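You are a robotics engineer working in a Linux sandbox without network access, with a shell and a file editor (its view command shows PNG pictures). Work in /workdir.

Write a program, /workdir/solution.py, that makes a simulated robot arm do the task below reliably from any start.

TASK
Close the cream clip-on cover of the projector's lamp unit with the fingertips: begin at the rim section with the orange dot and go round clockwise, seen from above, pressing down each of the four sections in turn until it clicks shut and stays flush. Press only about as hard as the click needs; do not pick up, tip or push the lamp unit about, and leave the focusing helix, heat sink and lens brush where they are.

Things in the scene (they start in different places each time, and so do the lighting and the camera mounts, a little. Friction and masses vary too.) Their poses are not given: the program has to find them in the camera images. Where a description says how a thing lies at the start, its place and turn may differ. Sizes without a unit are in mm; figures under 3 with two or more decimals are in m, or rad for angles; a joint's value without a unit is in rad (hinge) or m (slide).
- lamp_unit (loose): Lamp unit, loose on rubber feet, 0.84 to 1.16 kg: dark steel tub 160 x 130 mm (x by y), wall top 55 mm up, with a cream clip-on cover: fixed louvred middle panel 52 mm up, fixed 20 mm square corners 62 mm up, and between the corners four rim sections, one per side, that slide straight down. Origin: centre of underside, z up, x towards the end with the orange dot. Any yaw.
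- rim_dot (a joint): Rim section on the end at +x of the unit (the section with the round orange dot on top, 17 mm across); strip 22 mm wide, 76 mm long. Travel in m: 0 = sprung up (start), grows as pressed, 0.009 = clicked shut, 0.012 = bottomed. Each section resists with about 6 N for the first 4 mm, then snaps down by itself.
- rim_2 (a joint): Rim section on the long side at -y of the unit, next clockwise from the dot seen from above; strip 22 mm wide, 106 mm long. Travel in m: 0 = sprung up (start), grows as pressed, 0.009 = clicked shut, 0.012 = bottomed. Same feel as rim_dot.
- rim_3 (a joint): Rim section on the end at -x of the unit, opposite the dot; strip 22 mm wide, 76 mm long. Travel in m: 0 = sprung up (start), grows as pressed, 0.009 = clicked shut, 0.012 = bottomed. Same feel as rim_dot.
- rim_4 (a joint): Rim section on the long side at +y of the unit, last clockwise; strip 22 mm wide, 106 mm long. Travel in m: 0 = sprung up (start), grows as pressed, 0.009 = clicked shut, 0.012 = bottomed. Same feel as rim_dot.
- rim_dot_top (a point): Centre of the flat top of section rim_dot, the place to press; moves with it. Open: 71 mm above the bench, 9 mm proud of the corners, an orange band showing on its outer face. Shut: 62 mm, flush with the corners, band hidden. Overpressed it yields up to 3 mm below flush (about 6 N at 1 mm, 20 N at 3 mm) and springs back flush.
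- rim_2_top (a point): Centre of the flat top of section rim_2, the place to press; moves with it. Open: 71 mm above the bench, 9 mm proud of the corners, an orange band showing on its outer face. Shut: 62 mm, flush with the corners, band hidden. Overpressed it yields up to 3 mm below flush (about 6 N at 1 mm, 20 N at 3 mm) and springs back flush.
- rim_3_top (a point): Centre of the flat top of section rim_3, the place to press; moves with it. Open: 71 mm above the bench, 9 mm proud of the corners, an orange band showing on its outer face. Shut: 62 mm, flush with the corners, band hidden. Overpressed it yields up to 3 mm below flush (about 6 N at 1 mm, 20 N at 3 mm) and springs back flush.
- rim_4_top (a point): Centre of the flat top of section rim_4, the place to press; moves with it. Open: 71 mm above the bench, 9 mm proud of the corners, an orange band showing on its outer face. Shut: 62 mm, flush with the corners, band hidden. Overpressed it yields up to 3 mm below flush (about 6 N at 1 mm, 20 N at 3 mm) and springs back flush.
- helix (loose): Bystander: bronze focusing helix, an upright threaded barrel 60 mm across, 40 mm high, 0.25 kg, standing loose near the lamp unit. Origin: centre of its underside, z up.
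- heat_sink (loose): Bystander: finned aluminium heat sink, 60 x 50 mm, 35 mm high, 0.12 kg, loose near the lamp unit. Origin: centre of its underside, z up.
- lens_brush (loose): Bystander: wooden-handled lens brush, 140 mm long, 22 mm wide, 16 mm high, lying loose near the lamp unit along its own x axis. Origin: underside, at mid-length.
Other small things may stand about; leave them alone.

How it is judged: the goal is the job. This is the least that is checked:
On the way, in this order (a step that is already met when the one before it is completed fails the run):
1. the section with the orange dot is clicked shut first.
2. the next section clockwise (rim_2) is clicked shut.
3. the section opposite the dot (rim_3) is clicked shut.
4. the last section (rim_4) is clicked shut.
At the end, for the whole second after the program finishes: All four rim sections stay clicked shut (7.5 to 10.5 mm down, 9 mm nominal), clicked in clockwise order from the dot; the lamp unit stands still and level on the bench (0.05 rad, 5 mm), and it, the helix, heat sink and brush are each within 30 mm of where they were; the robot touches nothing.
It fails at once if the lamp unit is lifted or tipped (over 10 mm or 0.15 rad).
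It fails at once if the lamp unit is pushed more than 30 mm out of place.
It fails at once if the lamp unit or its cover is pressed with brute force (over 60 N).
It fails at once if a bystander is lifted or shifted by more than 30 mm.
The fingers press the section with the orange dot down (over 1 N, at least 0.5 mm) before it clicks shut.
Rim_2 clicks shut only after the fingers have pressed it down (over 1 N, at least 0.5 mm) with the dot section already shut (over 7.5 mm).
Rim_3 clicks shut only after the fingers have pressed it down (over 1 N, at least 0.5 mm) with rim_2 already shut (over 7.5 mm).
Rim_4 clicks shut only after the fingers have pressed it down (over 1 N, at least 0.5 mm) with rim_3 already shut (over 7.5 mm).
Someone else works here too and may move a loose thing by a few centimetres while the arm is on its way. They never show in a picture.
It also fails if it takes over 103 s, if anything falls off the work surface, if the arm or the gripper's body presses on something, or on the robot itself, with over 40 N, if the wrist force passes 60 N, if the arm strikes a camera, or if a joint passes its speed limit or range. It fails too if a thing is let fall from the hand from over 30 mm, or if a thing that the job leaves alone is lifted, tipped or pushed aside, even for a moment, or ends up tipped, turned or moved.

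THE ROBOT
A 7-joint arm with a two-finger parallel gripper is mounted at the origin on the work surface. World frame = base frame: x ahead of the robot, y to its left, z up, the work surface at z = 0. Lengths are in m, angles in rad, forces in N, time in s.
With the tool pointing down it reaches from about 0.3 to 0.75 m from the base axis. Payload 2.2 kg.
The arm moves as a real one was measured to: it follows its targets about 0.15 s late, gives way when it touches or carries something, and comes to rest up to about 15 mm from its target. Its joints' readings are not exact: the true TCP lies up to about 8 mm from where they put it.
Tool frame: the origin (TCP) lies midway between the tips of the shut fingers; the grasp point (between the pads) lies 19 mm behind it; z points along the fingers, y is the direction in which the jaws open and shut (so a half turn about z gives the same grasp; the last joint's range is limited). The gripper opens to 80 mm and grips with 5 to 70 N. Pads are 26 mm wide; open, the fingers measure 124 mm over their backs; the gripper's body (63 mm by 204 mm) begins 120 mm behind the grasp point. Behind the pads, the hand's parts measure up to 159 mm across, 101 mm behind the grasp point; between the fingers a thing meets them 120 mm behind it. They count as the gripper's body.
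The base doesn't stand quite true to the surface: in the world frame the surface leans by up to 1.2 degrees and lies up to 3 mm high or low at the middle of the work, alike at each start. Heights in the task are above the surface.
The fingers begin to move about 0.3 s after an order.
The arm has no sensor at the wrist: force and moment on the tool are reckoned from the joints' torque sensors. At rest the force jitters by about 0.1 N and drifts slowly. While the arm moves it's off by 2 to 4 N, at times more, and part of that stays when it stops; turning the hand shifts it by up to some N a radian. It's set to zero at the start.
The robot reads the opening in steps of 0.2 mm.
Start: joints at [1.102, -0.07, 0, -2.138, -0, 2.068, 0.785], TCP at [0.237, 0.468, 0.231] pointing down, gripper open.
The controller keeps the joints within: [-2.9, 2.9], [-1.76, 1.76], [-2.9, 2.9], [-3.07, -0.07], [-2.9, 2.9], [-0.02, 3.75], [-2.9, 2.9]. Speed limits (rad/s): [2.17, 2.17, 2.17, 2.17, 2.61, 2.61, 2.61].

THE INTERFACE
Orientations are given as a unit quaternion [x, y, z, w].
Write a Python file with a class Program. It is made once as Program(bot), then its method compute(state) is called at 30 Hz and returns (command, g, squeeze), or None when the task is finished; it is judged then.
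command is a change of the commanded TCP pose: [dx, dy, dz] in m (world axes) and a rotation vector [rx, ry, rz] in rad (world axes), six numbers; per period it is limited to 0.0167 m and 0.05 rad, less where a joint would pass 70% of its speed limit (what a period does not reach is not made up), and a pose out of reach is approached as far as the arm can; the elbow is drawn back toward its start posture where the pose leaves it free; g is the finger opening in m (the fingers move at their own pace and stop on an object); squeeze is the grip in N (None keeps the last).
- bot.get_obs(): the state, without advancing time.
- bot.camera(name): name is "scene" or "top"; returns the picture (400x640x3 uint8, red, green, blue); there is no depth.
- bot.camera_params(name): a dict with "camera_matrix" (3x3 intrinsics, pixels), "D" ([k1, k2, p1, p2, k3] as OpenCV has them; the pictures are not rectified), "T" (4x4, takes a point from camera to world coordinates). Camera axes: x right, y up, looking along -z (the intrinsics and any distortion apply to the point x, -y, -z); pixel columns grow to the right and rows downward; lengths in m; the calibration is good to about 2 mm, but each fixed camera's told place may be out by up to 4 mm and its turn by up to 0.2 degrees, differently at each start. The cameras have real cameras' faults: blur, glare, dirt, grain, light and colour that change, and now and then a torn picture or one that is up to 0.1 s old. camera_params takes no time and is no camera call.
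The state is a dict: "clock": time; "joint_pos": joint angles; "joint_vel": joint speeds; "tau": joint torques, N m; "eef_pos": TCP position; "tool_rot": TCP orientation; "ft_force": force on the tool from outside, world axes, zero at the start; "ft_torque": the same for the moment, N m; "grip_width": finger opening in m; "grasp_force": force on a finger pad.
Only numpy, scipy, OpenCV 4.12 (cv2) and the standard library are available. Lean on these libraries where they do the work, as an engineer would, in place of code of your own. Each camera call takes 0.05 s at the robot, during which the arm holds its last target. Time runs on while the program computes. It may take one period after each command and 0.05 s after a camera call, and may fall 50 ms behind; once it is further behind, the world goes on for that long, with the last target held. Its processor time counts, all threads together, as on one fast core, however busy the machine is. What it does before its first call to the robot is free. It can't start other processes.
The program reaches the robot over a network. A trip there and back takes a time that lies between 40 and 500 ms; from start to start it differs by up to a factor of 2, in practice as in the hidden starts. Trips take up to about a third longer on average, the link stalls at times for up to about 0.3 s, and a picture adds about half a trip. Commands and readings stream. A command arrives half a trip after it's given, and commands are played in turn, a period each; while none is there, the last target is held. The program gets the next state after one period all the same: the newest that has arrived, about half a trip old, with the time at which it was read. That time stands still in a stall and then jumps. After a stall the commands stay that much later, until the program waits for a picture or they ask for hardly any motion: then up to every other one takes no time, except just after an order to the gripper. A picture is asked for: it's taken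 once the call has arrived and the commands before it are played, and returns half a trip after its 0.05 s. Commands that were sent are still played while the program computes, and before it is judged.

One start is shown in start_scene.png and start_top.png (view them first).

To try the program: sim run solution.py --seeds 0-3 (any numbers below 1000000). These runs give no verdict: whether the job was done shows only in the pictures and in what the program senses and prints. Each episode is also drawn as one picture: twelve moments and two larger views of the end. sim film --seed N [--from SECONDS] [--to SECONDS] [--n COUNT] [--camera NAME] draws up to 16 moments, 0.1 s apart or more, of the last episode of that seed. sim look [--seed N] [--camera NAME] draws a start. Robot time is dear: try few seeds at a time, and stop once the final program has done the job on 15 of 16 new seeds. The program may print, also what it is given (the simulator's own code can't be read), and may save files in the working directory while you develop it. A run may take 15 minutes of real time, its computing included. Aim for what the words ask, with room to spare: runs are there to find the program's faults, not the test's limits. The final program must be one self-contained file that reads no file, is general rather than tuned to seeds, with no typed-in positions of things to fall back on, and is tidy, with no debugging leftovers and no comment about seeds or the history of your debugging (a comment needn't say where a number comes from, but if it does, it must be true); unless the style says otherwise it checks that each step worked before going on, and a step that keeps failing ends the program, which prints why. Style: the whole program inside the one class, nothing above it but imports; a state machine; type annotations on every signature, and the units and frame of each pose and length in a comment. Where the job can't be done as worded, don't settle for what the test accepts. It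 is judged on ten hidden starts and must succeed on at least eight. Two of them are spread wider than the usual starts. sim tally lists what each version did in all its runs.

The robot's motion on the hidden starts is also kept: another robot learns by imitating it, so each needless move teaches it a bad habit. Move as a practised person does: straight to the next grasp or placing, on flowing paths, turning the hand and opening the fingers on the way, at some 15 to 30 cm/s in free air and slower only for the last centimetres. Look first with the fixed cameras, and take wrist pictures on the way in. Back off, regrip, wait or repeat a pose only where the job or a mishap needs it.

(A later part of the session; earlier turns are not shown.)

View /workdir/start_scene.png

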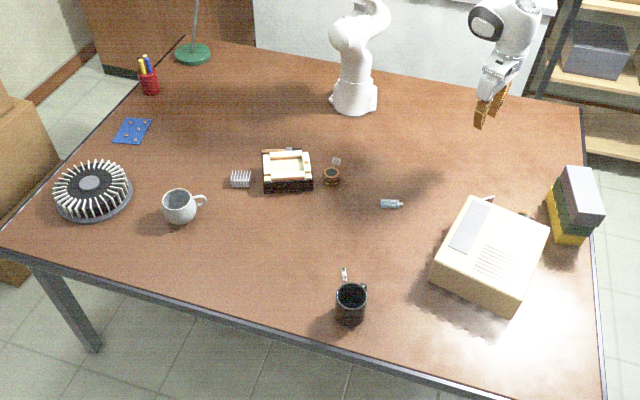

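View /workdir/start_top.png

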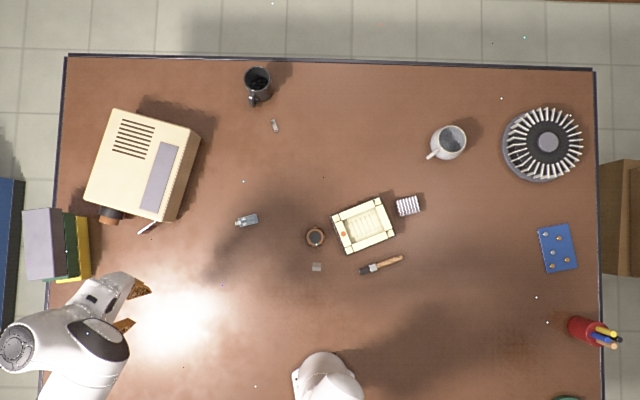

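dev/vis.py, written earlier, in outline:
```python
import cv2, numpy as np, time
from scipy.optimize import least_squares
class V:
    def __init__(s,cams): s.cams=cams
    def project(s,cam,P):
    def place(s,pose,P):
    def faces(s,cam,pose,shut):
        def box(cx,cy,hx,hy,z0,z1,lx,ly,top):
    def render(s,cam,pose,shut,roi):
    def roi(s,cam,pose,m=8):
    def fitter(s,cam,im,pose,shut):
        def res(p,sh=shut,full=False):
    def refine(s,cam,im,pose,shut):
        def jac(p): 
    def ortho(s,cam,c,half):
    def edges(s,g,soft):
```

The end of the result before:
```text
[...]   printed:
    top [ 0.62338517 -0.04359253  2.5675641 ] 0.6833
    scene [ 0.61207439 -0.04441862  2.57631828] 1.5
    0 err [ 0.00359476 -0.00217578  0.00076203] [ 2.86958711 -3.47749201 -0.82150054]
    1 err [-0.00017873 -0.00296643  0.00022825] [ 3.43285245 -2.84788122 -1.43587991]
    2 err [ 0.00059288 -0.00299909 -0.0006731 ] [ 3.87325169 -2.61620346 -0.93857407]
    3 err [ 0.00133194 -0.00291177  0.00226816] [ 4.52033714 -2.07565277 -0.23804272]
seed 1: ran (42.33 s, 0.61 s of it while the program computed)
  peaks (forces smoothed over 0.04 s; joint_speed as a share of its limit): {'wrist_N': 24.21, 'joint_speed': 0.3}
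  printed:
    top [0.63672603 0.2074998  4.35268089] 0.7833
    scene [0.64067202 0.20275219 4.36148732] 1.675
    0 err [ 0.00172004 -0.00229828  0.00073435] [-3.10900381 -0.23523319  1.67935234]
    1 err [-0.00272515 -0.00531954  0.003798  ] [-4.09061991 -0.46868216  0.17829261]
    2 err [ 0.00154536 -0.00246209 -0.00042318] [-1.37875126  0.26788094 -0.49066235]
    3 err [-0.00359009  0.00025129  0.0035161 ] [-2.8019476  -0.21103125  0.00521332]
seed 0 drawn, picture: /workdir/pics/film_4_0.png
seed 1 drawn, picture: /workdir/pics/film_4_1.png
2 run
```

```bash
cd /workdir; python3 -c "import matplotlib" ; cat > dev/plot.py <<'E'
import pickle,sys,numpy as np,cv2
def panel(series,w=900,h=300,title='',xr=None,yr=None):
    im=np.full((h,w,3),255,'u1')
    X=np.concatenate([s[0] for s in series]);Y=np.concatenate([s[1] for s in series])
    x0,x1=xr or(X.min(),X.max());y0,y1=yr or(Y.min(),Y.max()+1e-6)
    f=lambda x,y:np.c_[35+(np.array(x)-x0)/(x1-x0)*(w-45),h-15-(np.array(y)-y0)/(y1-y0)*(h-30)].astype('i4')
    def ticks(a,b):
        st=min([s for s in(.1,.2,.5,1,2,5,10,20,50,100,200) if (b-a)/s<14]);return np.arange(np.ceil(a/st)*st,b,st)
    for t in ticks(x0,x1):
        p=f([t,t],[y0,y1]);cv2.line(im,p[0],p[1],(220,)*3);cv2.putText(im,'%g'%round(t,2),(p[0][0]-8,h-2),0,.35,(0,0,0))
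    for t in ticks(y0,y1):
        p=f([x0,x1],[t,t]);cv2.line(im,p[0],p[1],(220,)*3);cv2.putText(im,'%g'%round(t,2),(0,p[0][1]+4),0,.35,(0,0,0))
    for (x,y),c in zip(series,[(0,0,255),(0,150,0),(255,0,0),(0,0,0),(200,0,200),(0,160,220)]*3):
        cv2.polylines(im,[f(x,y)],False,c,1,cv2.LINE_AA)
    cv2.putText(im,title,(40,12),0,.45,(0,0,0));return im
if __name__=='__main__':
  rows=[]
  for fn in sys.argv[1:]:
    L=pickle.load(open(fn,'rb'))['log'];r=[[],[],[]]
    for k in range(4):
        l=[x for x in L if x[0] in('down%d'%k,'hold%d'%k,'up%d'%k)]
        t=np.array([x[2]['clock'] for x in l]);z=np.array([x[2]['eef_pos'] for x in l])*1e3;c=np.array([x[1] for x in l])*1e3;F=np.array([x[2]['ft_force'] for x in l])
        r[0].append(panel([(t,c[:,2]),(t,z[:,2])],480,260,'cmd,z'))
        r[1].append(panel([(t,F[:,i]-F[0,i]) for i in range(3)],480,260,'F'))
        r[2].append(panel([(z[:,2],F[:,2])],480,260,'Fz v z',xr=(52,85)))
    rows+=[np.hstack(x) for x in r]
  cv2.imwrite('dev/z.png',np.vstack(rows))
E
python3 dev/plot.py dev/e_*.pkl
```

View /workdir/dev/z.png

View /workdir/pics/film_4_0.png

```text
Traceback (most recent call last):
  File "<string>", line 1, in <module>
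    import matplotlib
ModuleNotFoundError: No module named 'matplotlib'
```

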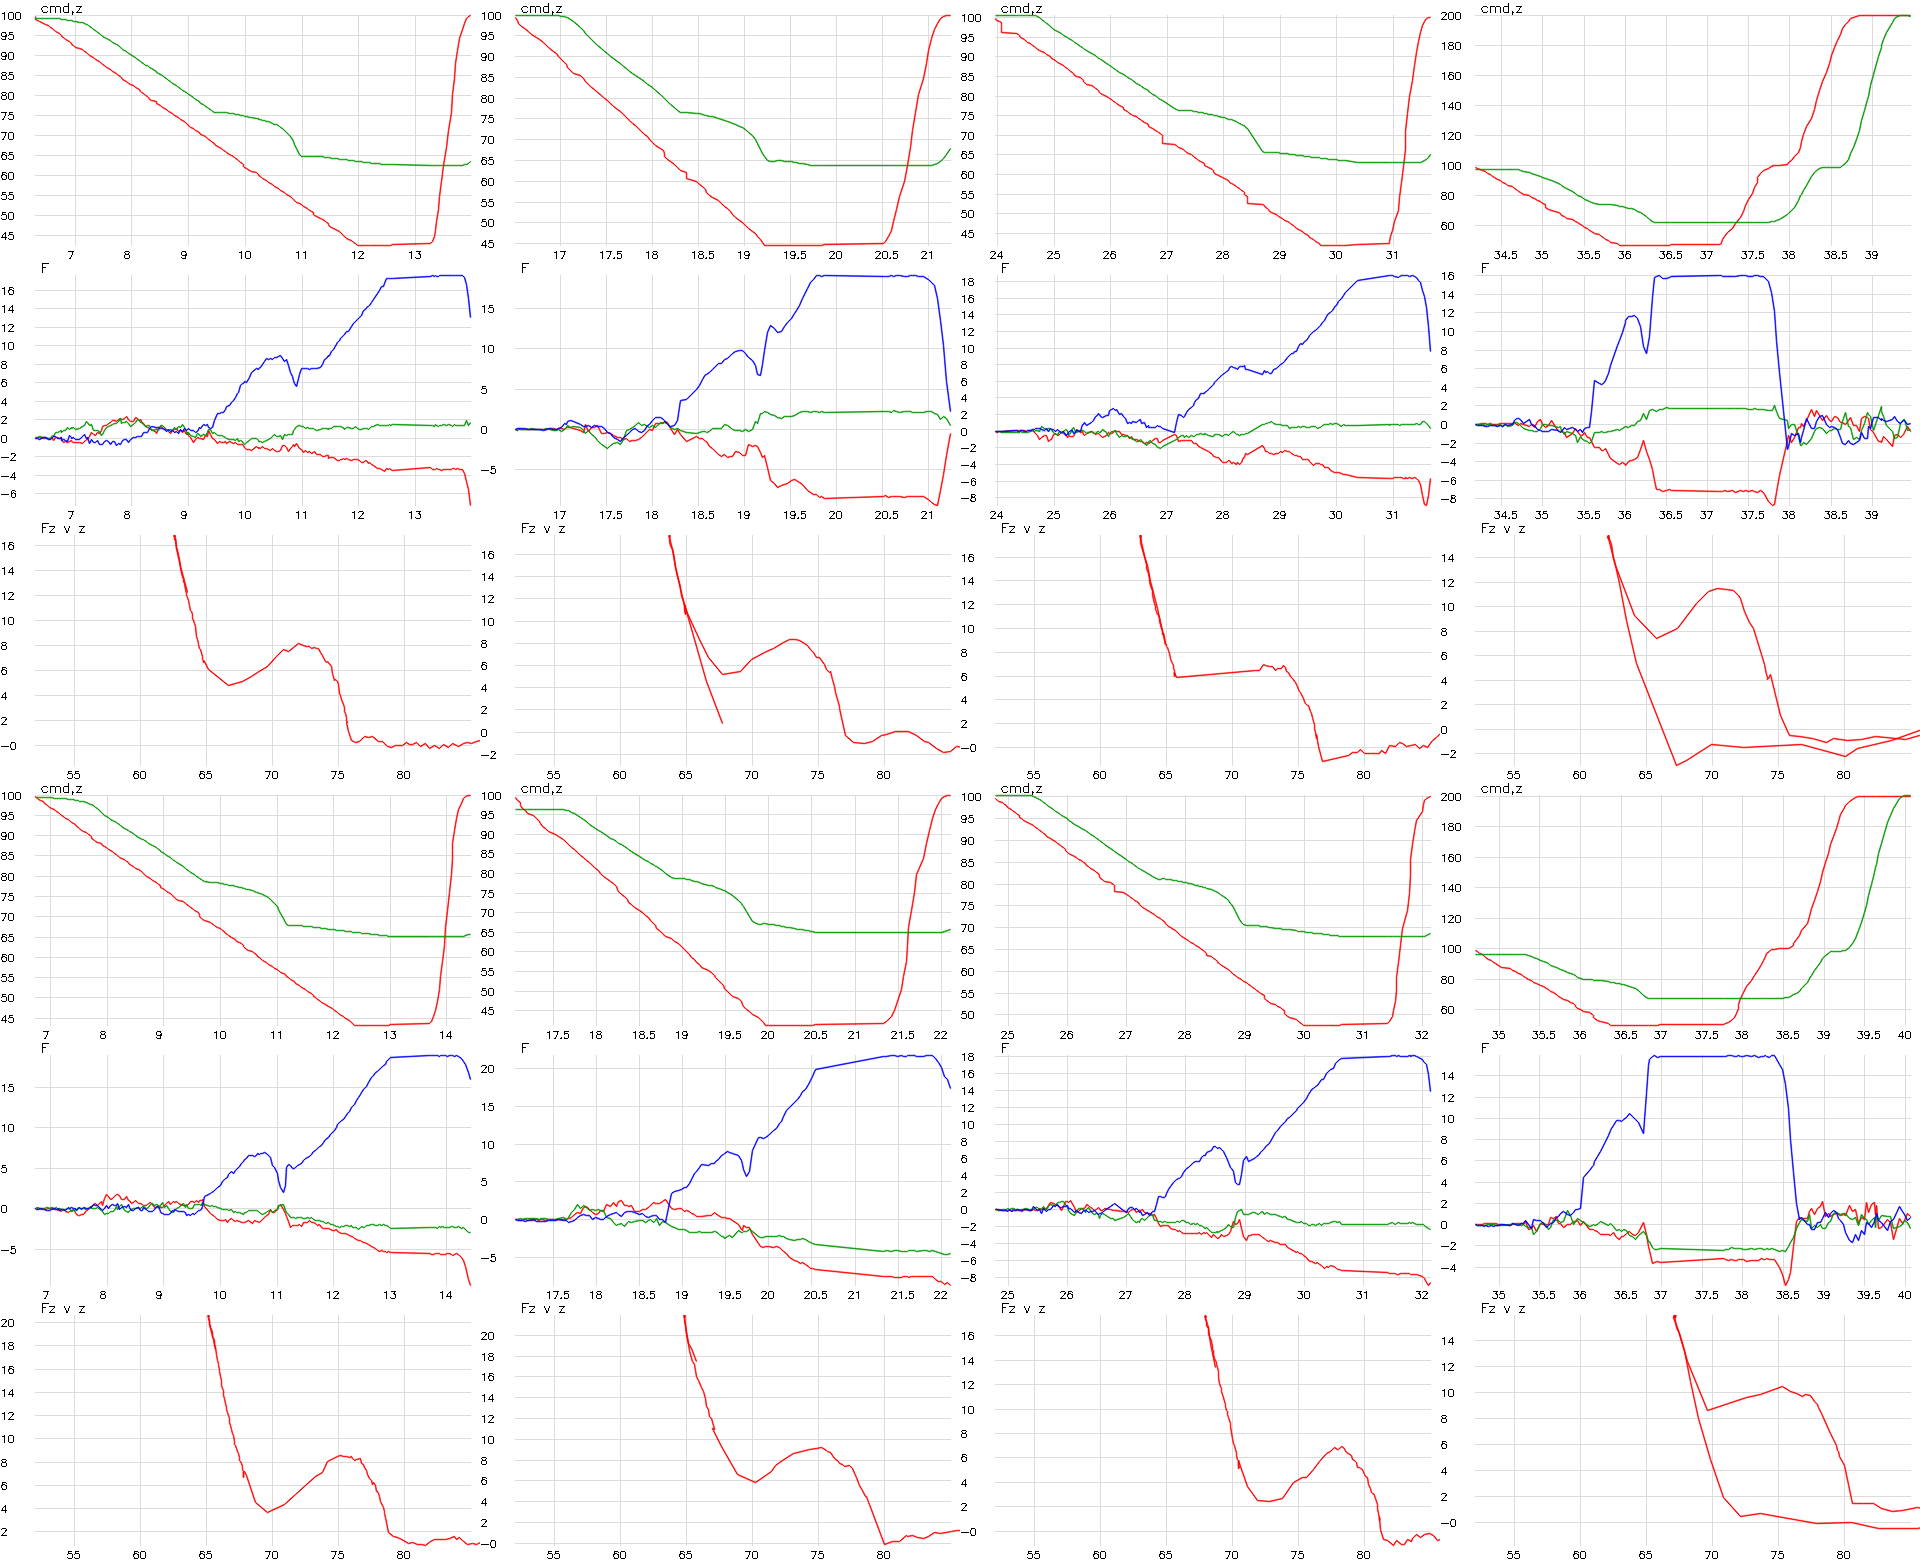

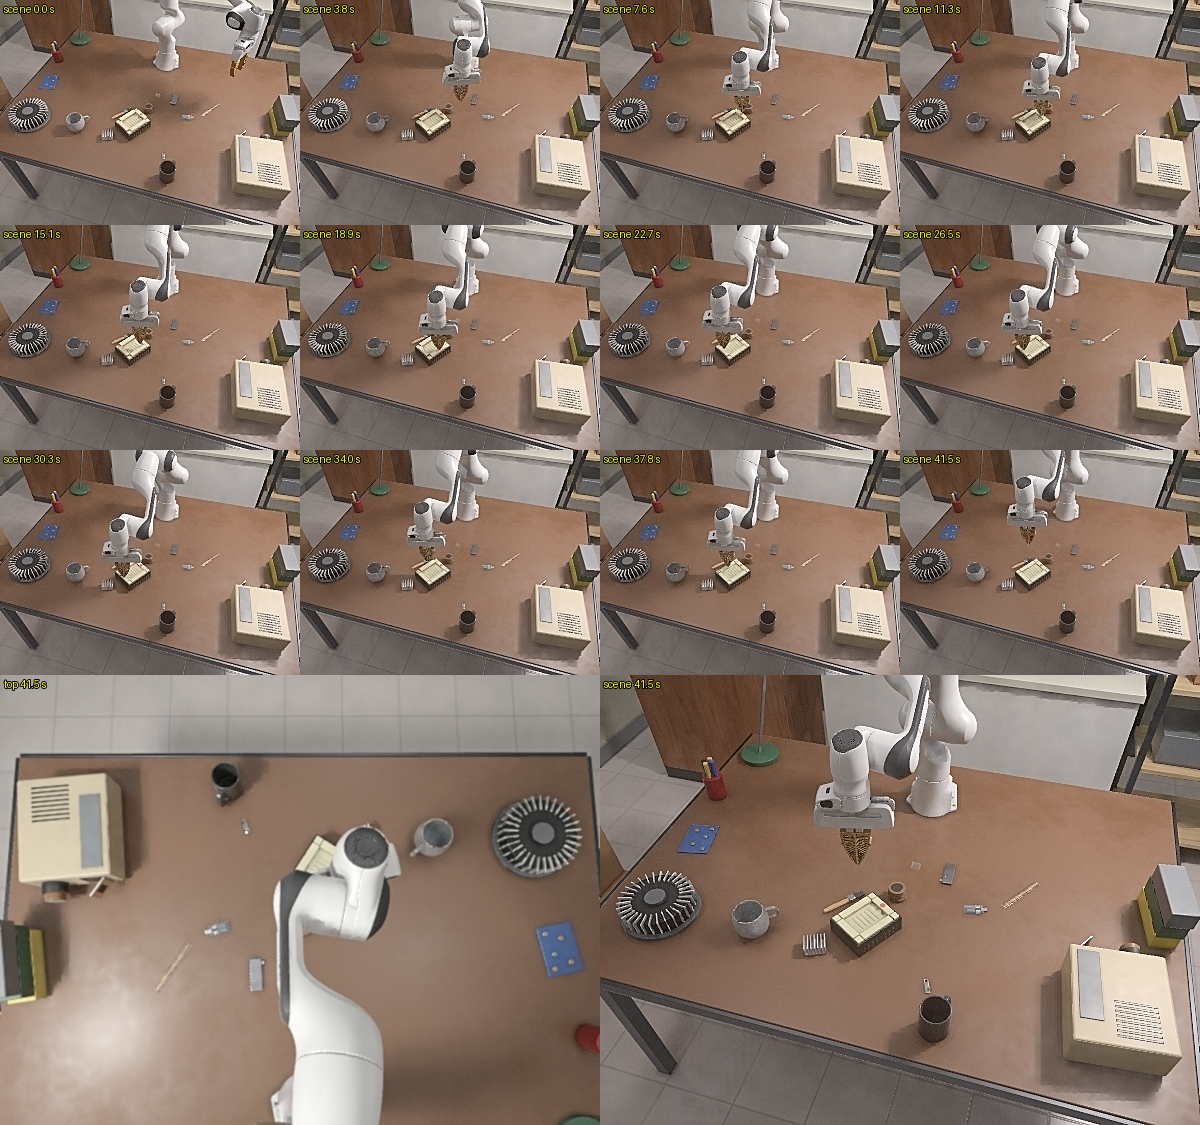

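```bash
cd /workdir; cat > dev/t3.py <<'E'
import sys;sys.path.insert(0,'dev')
from vis import *
import pickle,glob
from scipy.spatial.transform import Rotation as R
rows=[]
np.set_printoptions(precision=1,suppress=True,linewidth=150)
for f in sorted(glob.glob('dev/e_*.pkl')):
    d=pickle.load(open(f,'rb'));v=V(d['p']);t=[]
    c=v.project('scene',np.r_[d['pose'][:2],.09][None])[0].astype(int)
    for cam,im,st in d['pics'][1:]:
        if cam!='scene':continue
        x0,y0=c-48;z=cv2.resize(im[y0:y0+96,x0:x0+96],None,fx=4,fy=4,interpolation=cv2.INTER_CUBIC)
        M=R.from_quat(st['tool_rot']).as_matrix()
        u=(v.project('scene',st['eef_pos']+np.outer([-.013,.013],M[:,0]))-[x0,y0]+.5)*4-.5
        cv2.line(z,u[0].astype(int),u[1].astype(int),(0,0,255),1);t.append(z)
    rows+=[np.hstack(t[:5]),np.hstack(t[5:10])]
    for k in(1,3):
      l=[x for x in d['log'] if x[0] in('down%d'%k,'hold%d'%k)]
      for x in l[::6]:print(k,x[1]*1e3,x[2]['eef_pos']*1e3,x[2]['ft_force'],np.degrees(R.from_quat(x[2]['tool_rot']).as_matrix()[:2,2]))
cv2.imwrite('dev/z.png',np.vstack(rows)[:,:,::-1])
E
python3 dev/t3.py
```

View /workdir/dev/z.png

```text
1 [647.   -1.9  99.3] [647.2   1.2  99.8] [ 3.4 -2.8 -1.4] [0.9 0.6]
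1 [647.   -2.4  95.3] [647.2   1.2  99.8] [ 3.4 -2.7 -1.5] [0.9 0.6]
1 [647.   -2.9  91.3] [647.2   1.2  99.8] [ 3.6 -2.9 -1.4] [0.9 0.6]
1 [646.9  -3.5  87.3] [647.    1.2  99.4] [ 3.7 -2.3 -0.5] [0.9 0.6]
1 [647.1  -4.   83.3] [645.4   1.1  94.8] [ 3.2 -3.  -0.9] [0.5 0.5]
1 [647.6  -4.4  79.3] [643.8   0.5  90.7] [ 3.  -5.2 -1.8] [0.1 0.5]
1 [648.3  -4.8  75.3] [642.5  -0.2  87.1] [ 2.3 -3.  -2.2] [-0.2  0.5]
1 [649.2  -5.   71.3] [641.3  -0.6  84. ] [ 2.8 -2.2 -1.5] [-0.5  0.5]
1 [650.4  -5.2  67.3] [639.8  -1.1  80.2] [ 4.4 -2.1 -0.2] [-0.8  0.5]
1 [651.8  -5.3  63.3] [639.2  -1.3  77.1] [ 3.5 -2.7 -0.3] [-1.   0.5]
1 [653.2  -5.4  59.3] [639.4  -1.4  76.2] [ 2.3 -3.2  4.1] [-1.1  0.5]
1 [654.5  -5.5  55.3] [639.6  -1.4  75.1] [ 0.3 -2.8  6.7] [-1.1  0.5]
1 [655.9  -5.5  51.3] [639.6  -1.4  73.6] [ 0.7 -3.   8.3] [-1.2  0.5]
1 [657.2  -5.6  47.3] [639.6  -1.4  70. ] [ 1.4 -1.8  6.6] [-1.4  0.5]
1 [658.1  -5.6  44.7] [640.3  -1.3  64.8] [-2.8 -0.9 11.5] [-1.6  0.5]
1 [658.1  -5.6  44.7] [640.3  -1.3  64.6] [-2.9 -1.2 12.3] [-1.6  0.5]
1 [658.1  -5.6  44.7] [640.4  -1.4  63.9] [-4.4 -0.7 16.8] [-1.6  0.5]
3 [593. -86.  99.] [591.6 -83.   97.7] [ 4.5 -2.1 -0.2] [-1.4  0.4]
3 [593.2 -86.5  93. ] [591.6 -83.   97.7] [ 4.6 -2.1 -0.4] [-1.4  0.4]
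3 [593.5 -87.   87. ] [591.6 -83.   97.7] [ 4.6 -2.3 -0.4] [-1.4  0.4]
3 [593.8 -87.6  81. ] [590.9 -82.9  96.4] [ 4.6 -2.5 -0.1] [-1.3  0.4]
3 [594.4 -88.1  75. ] [588.6 -82.8  91.9] [ 4.6 -2.1 -1. ] [-1.3  0.4]
3 [595.3 -88.7  69. ] [587.8 -83.2  87.8] [ 3.8 -2.3 -0.9] [-1.2  0.4]
3 [596.2 -89.1  63. ] [588.1 -83.8  81.3] [ 4.1 -3.3 -0.8] [-1.2  0.4]
3 [597.  -89.4  57. ] [588.7 -84.4  75.9] [ 3.2 -4.1 -0.5] [-1.2  0.3]
3 [597.7 -89.7  51. ] [588.8 -84.5  74.1] [ 1.9 -2.9  4.5] [-1.2  0.3]
3 [598.2 -89.8  47. ] [588.9 -84.5  72.1] [ 0.2 -2.3 10.7] [-1.2  0.3]
3 [598.2 -89.8  47. ] [588.9 -84.4  68.8] [ 1.9 -1.6 10.3] [-1.3  0.3]
3 [598.2 -89.8  47. ] [589.2 -84.4  62.1] [-2.4 -0.7 15.6] [-1.4  0.3]
1 [591.  223.4  99.3] [593.8 228.9  96.2] [-4.1 -0.5  0.2] [-0.5  0.7]
1 [590.5 222.4  95.3] [593.8 228.9  96.2] [-4.1 -0.3  0.1] [-0.5  0.7]
1 [590.  221.5  91.3] [593.8 228.9  96.2] [-4.1 -0.3 -0. ] [-0.5  0.7]
1 [589.5 220.5  87.3] [593.6 228.6  95.9] [-4.  -0.1 -0.2] [-0.5  0.7]
1 [589.3 219.8  83.3] [590.9 226.6  93.1] [-2.4  1.2  0.8] [-0.9  0.5]
1 [589.7 219.5  79.3] [588.  224.6  90.2] [-3.   0.7  0.2] [-1.2  0.4]
1 [590.5 219.5  75.3] [585.7 223.   87.7] [-1.6 -1.   0.9] [-1.5  0.2]
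1 [591.6 219.8  71.3] [584.4 221.8  85.1] [-3.  -0.7  1.1] [-1.5  0.2]
1 [593.  220.2  67.3] [583.3 220.7  82.1] [-1.7 -0.8  0.7] [-1.5  0.2]
1 [594.4 220.7  63.3] [583.5 220.5  78.9] [-2.6 -1.3  3.7] [-1.4  0.2]
1 [595.7 221.3  59.3] [583.6 220.5  78.4] [-3.  -2.1  5. ] [-1.4  0.2]
1 [597.  221.8  55.3] [583.6 220.5  77. ] [-3.5 -2.1  7.4] [-1.4  0.2]
1 [598.4 222.4  51.3] [583.7 220.6  75.7] [-3.7 -2.6  8.9] [-1.5  0.2]
1 [599.7 222.9  47.3] [583.8 220.6  72.3] [-5.4 -2.1  8. ] [-1.5  0.2]
1 [601.  223.4  43.3] [584.2 220.8  67. ] [-7.3 -2.7 11. ] [-1.5  0.2]
1 [601.6 223.7  41.3] [584.3 220.8  66.8] [-7.6 -2.7 12.2] [-1.6  0.2]
1 [601.6 223.7  41.3] [584.4 220.9  65.9] [-9.5 -3.1 15.7] [-1.6  0.2]
1 [601.6 223.7  41.3] [584.5 220.9  65.3] [-10.5  -3.5  18.6] [-1.6  0.2]
3 [684.6 188.6  99. ] [688.3 188.3  96.5] [-2.8 -0.2  0. ] [-0.3 -0.4]
3 [684.  188.7  93. ] [688.3 188.3  96.5] [-2.7 -0.2 -0.2] [-0.3 -0.4]
3 [683.4 188.7  87. ] [688.3 188.4  96.5] [-2.8 -0.2 -0.1] [-0.3 -0.4]
3 [682.7 188.7  81. ] [688.  188.4  96.2] [-2.5 -0.4  0.4] [-0.4 -0.4]
3 [682.5 188.9  75. ] [683.6 187.5  91.5] [-2.8 -0.   0.1] [-0.9 -0.6]
3 [683.1 189.1  69. ] [680.8 187.1  87.1] [-2.7  0.2  0.8] [-1.2 -0.6]
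3 [684.  189.4  63. ] [678.9 186.9  82.3] [-2.5  0.1  1.4] [-1.2 -0.6]
3 [685.2 189.7  57. ] [678.4 186.9  79.6] [-3.2 -0.3  5.5] [-1.1 -0.6]
3 [686.3 190.   51. ] [678.4 186.9  78.3] [-3.8 -0.3  8.4] [-1.  -0.6]
3 [686.5 190.1  50. ] [678.4 186.9  76.8] [-3.9 -0.9  9.7] [-1.  -0.5]
3 [686.5 190.1  50. ] [678.4 186.9  72.6] [-3.5 -1.2  9.6] [-1.  -0.6]
3 [686.5 190.1  50. ] [678.8 187.2  67.2] [-6.3 -2.6 15.9] [-1.  -0.6]
```

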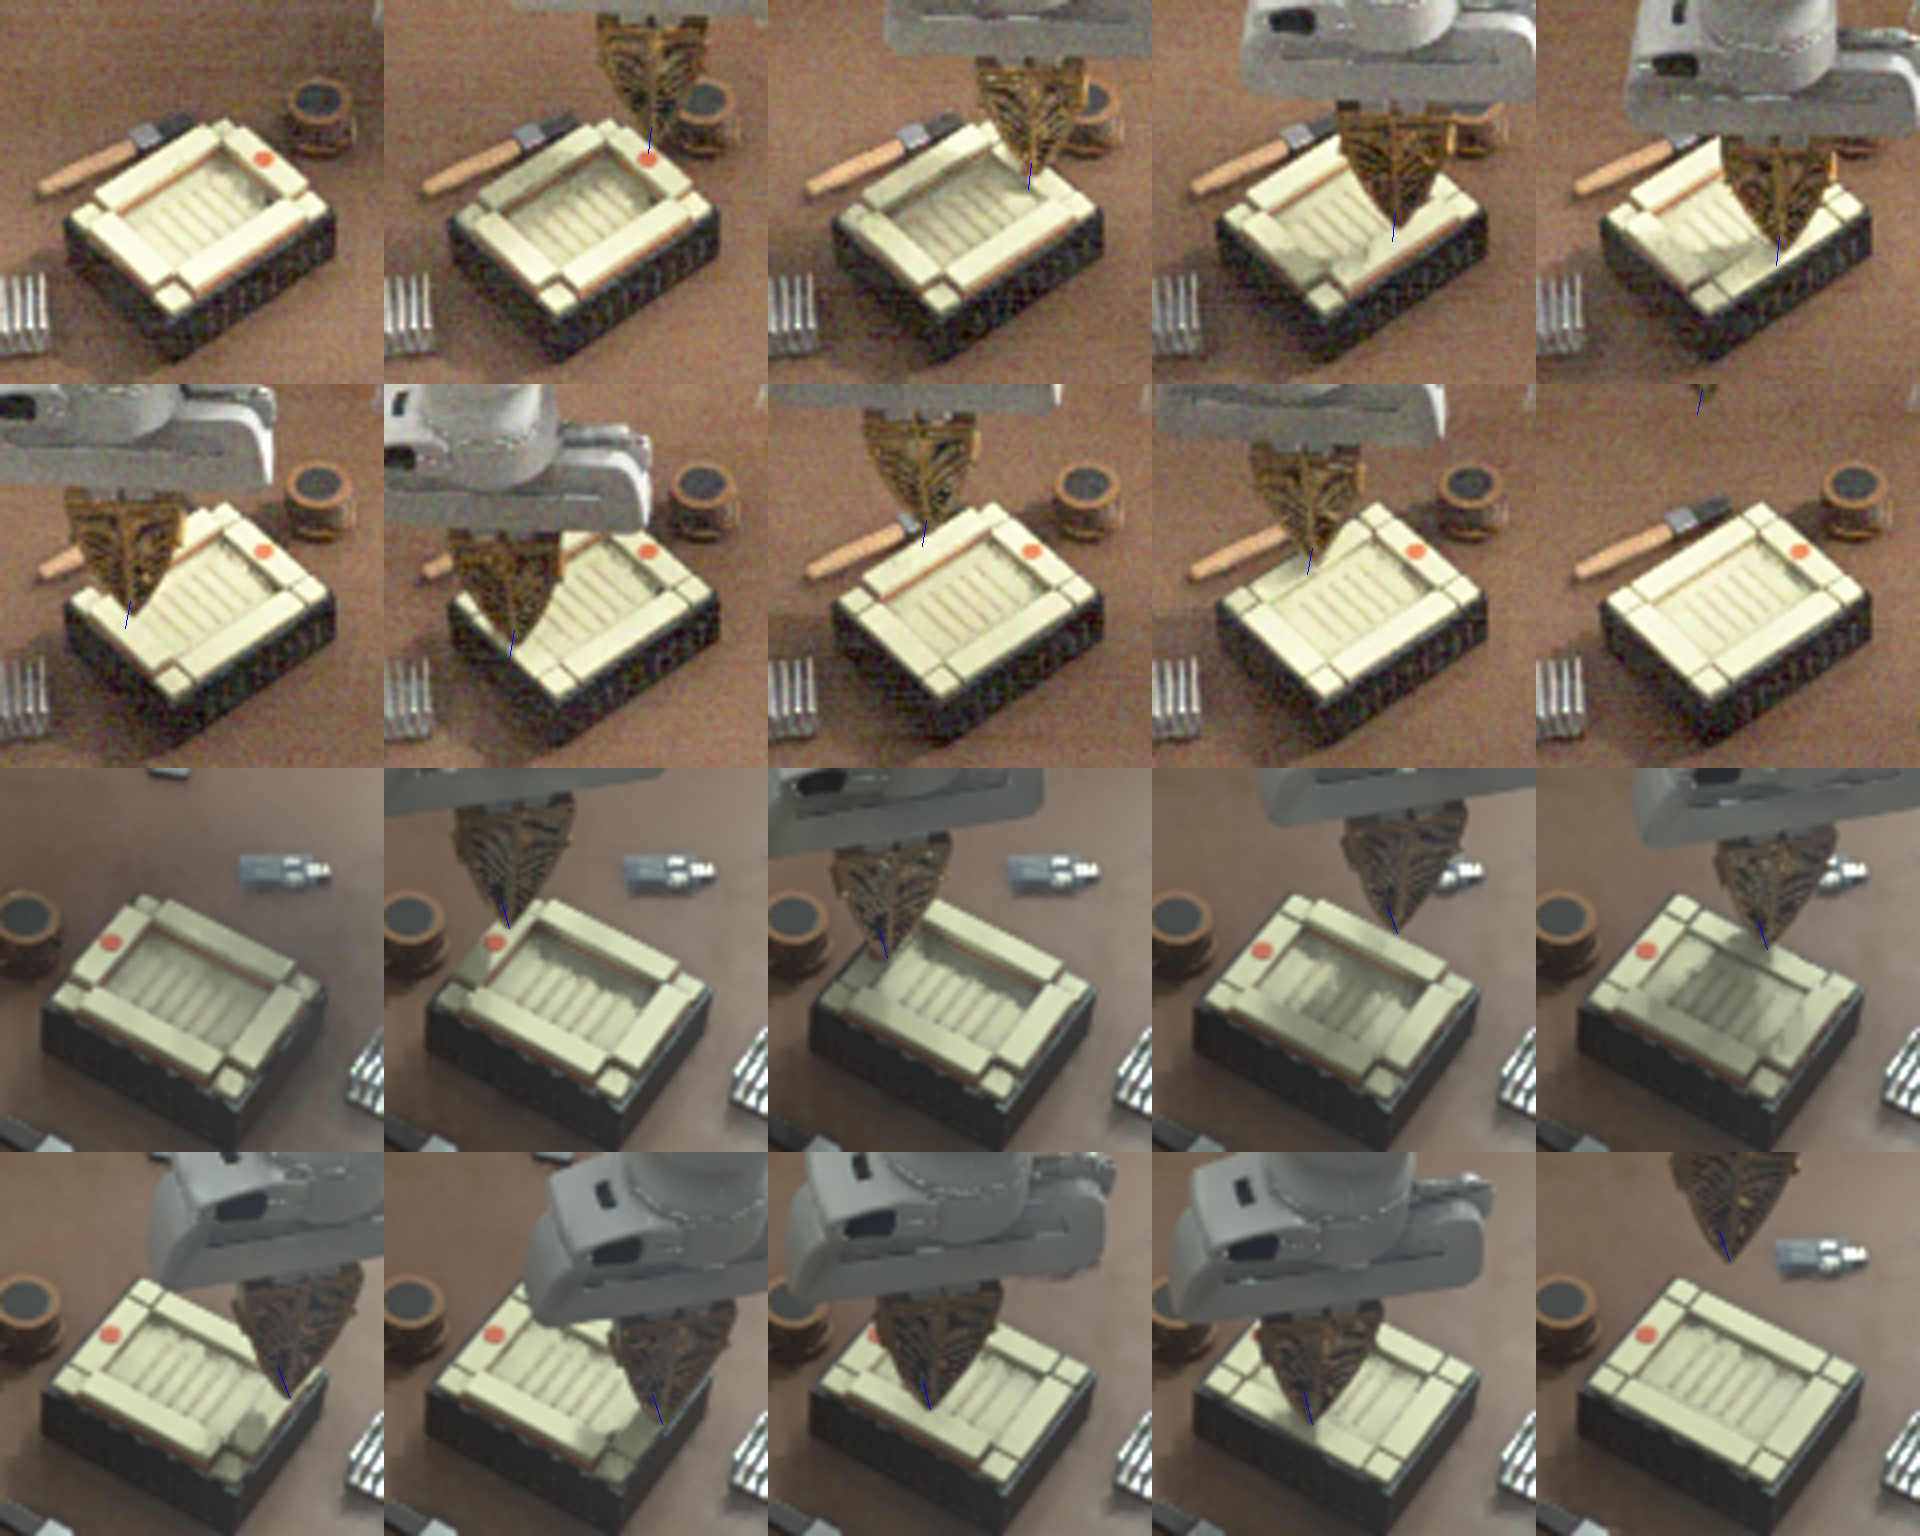

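```bash
cd /workdir; cat > dev/kin.py <<'E'
import numpy as np
from scipy.spatial.transform import Rotation as R
DH=[(0,.333,0),(0,0,-1),(0,.316,1),(.0825,0,1),(-.0825,.384,-1),(0,0,1),(.088,0,1)]
def fk(q):
    T=np.eye(4);Z=[];O=[]
    for (a,d,al),t in zip(DH,q):
        A=np.eye(4);A[:3,:3]=R.from_euler('XZ',[al*np.pi/2,t]).as_matrix();A[:3,3]=[a,0,0]+A[:3,2]*d
        T=T@A;Z.append(T[:3,2]);O.append(T[:3,3])
    return T,np.array(Z),np.array(O)
def jac(q,p):
    T,Z,O=fk(q);return np.vstack([np.cross(Z,p-O).T,Z.T])
E
cat > dev/t4.py <<'E'
import sys;sys.path.insert(0,'dev')
from kin import *
import pickle,glob
np.set_printoptions(precision=1,suppress=True,linewidth=170)
for f in sorted(glob.glob('dev/e_*.pkl')):
    d=pickle.load(open(f,'rb'));L=d['log'];st=L[0][2]
    T,_,_=fk(st['joint_pos']);print(T[:3,:3].T@(st['eef_pos']-T[:3,3])*1e3)
    x=R.from_quat(st['tool_rot']).as_matrix()[:,0];y0=np.arctan2(x[1],x[0]);p=d['pose']
    y1=(p[2]+np.pi/4-.3+np.pi/4)%(np.pi/2)-np.pi/4+.3
    Rc=R.from_rotvec([0,0,y1-y0])*R.from_quat(st['tool_rot'])
    for k in range(4):
      idx=[i for i,x in enumerate(L) if x[0]=='down%d'%k]
      h=[i for i,x in enumerate(L) if x[0]=='up%d'%k][0]
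      ic=[i for i in idx+list(range(idx[-1],h)) if L[i][2]['eef_pos'][2]<.083][0]
      for nm,i,dl in(('rest',idx[0],1),('down',ic,[17,19][f>'dev/e_001']),('load',h,1)):
        s=L[i][2];c=L[i-dl][1]
        e=np.r_[c-s['eef_pos'],(Rc*R.from_quat(s['tool_rot']).inv()).as_rotvec()]
        J=jac(s['joint_pos'],s['eef_pos']);m=[0,1,3,4,5,6]
        print(k,nm,'e',e*1e3,'dq',np.linalg.solve(J[:,m],e)*1e3,'v',np.linalg.solve(J[:,m],[0,0,-1,0,0,0]) if nm=='down' else (s['joint_pos']-L[i-45][2]['joint_pos'])[m]*1e3 if nm=='rest' else (J[:3].T@(s['ft_force']-L[idx[0]][2]['ft_force']))[m])
E
python3 dev/t4.py
```

```text
[ -0.   -0.  312.3]
0 rest e [ 3.6 -2.2  0.8 -3.5 -3.7  3.2] dq [-2.8  5.8  9.4 -2.7  0.  -3.6] v [-395.2  327.5  266.8  140.2   49.7 -119.8]
0 down e [  8.3  -3.7  -2.  -12.  -14.2  -4.4] dq [ -1.8  15.4  12.8 -12.7  17.3  12.1] v [ 0.   1.8 -0.5  0.5  2.2 -0.3]
0 load e [  7.3  -3.2 -19.9 -11.  -18.2  -4.8] dq [ -0.8  43.4  -1.4 -10.4  63.4  11.1] v [ 0.8 -8.9  5.   0.2  0.3 -0. ]
1 rest e [ -0.2  -3.    0.2 -10.3  18.   -6.2] dq [ -1.   12.4  25.  -13.9 -30.5  14.5] v [  -1.5  173.6  278.    -4.1 -104.2   20.8]
1 down e [ 6.7 -3.5 -1.8 -9.2 -8.9 -4. ] dq [ -2.1  14.5  16.  -11.5   7.6   9.4] v [ 0.   1.5 -0.5  0.1  2.  -0.1]
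1 load e [ 17.6  -4.3 -19.   -8.5 -26.4  -3.4] dq [-3.5 58.3 34.2 -8.6 50.7  5.7] v [ 1.4 -9.9  3.7  0.4 -1.2 -0. ]
2 rest e [ 0.6 -3.  -0.7  0.2 18.  18.3] dq [ -4.1  18.1  32.3  -1.7 -32.1 -20.9] v [-101.4   35.9   72.4   -4.7  -36.9  -81.6]
2 down e [ 6.8 -3.3 -2.9 -1.3 -4.  20.1] dq [ -3.6  21.8  26.9  -0.6  -1.  -22.9] v [ 0.   1.4 -0.5  0.1  1.9 -0. ]
2 load e [ 14.5  -2.5 -21.1  -1.3 -21.7  17.6] dq [ -1.6  56.4  30.7   3.   47.5 -20.6] v [  0.1 -10.8   5.1  -0.   -0.3  -0. ]
3 rest e [  1.3  -2.9   2.3  -7.8 -21.4  21.3] dq [ -2.3 -14.7 -20.9  -7.   28.5 -19.2] v [ -23.3 -257.4 -392.6    0.    93.4  -21.7]
3 down e [  5.7  -3.9  -1.4  -6.7 -18.8  21.1] dq [ -3.2   5.1  -1.1  -5.7  25.8 -20.4] v [ 0.   1.6 -0.5  0.1  2.1 -0.1]
3 load e [  9.   -5.4 -15.1  -6.1 -21.5  20. ] dq [ -5.4  36.1   5.2  -3.2  53.  -23.1] v [ 0.4 -7.5  2.5  0.1 -1.  -0. ]
[ -0.   -0.  312.3]
0 rest e [ 1.7 -2.3  0.7 -9.5  6.8  2. ] dq [ -2.3   8.4  17.3  -9.6 -17.3   3.2] v [-384.2  363.   337.   109.7   35.5 -102.7]
0 down e [  9.3  -0.6  -2.3  -5.5 -16.7  -5.7] dq [-1.1 16.8 16.3 -9.3 15.8 11.2] v [ 0.   1.5 -0.5  0.3  2.  -0.2]
0 load e [ 16.    1.5 -21.9  -1.7 -27.5  -5.5] dq [-0.5 58.2 24.1 -6.  60.7  9.1] v [ -0.7 -10.2   4.8  -0.2  -0.3  -0. ]
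1 rest e [ -2.7  -5.3   3.8 -13.6  -6.6  -6.5] dq [ -0.8 -18.9 -19.1 -18.9   1.7  17.9] v [ 82.2 -40.6 -37.9 -20.4 -21.  145.4]
1 down e [  5.9  -1.4  -1.6  -4.6 -23.9  -1.2] dq [ -0.5   0.9  -8.2 -16.5  29.9  11.3] v [ 0.   1.5 -0.5 -0.   2.  -0. ]
1 load e [ 17.    2.7 -23.7  -3.7 -26.6  -0.2] dq [ -0.4  66.2  31.4 -18.3  58.5  11.4] v [ -0.4 -10.5   4.5  -0.1  -0.7  -0. ]
2 rest e [  1.5  -2.5  -0.4 -20.4   9.2  -8.5] dq [  1.7  17.1  31.6 -19.  -30.5  20.4] v [  28.8  177.9  329.5    0.  -152.9   19.1]
2 down e [  7.5  -0.2  -2.1 -10.5  -9.7  -4.7] dq [  0.8  20.6  28.  -16.   -2.1  14. ] v [ 0.   1.3 -0.6 -0.   1.8 -0. ]
2 load e [ 14.3   3.3 -20.3  -6.2 -21.5  -4.5] dq [  2.   59.1  42.1 -16.6  34.8  15. ] v [  0.8 -10.7   4.6   0.3  -0.8  -0. ]
3 rest e [-3.6  0.3  3.5  6.6 -3.6 17.8] dq [ -0.  -21.1 -27.3   5.8  11.6 -21.1] v [-85.1 -36.3 -37.    0.  -22.6 -87.5]
3 down e [  3.8   1.8   0.1  10.  -18.8  16.7] dq [ -0.4  -6.1 -14.5   4.9  29.3 -19.7] v [ 0.   1.3 -0.6  0.   1.8 -0. ]
3 load e [  7.7   2.9 -17.2   8.9 -15.5  16.1] dq [ -0.5  34.2   7.4   5.7  44.2 -19.5] v [ -0.8 -10.1   5.2  -0.3   0.   -0. ]
```

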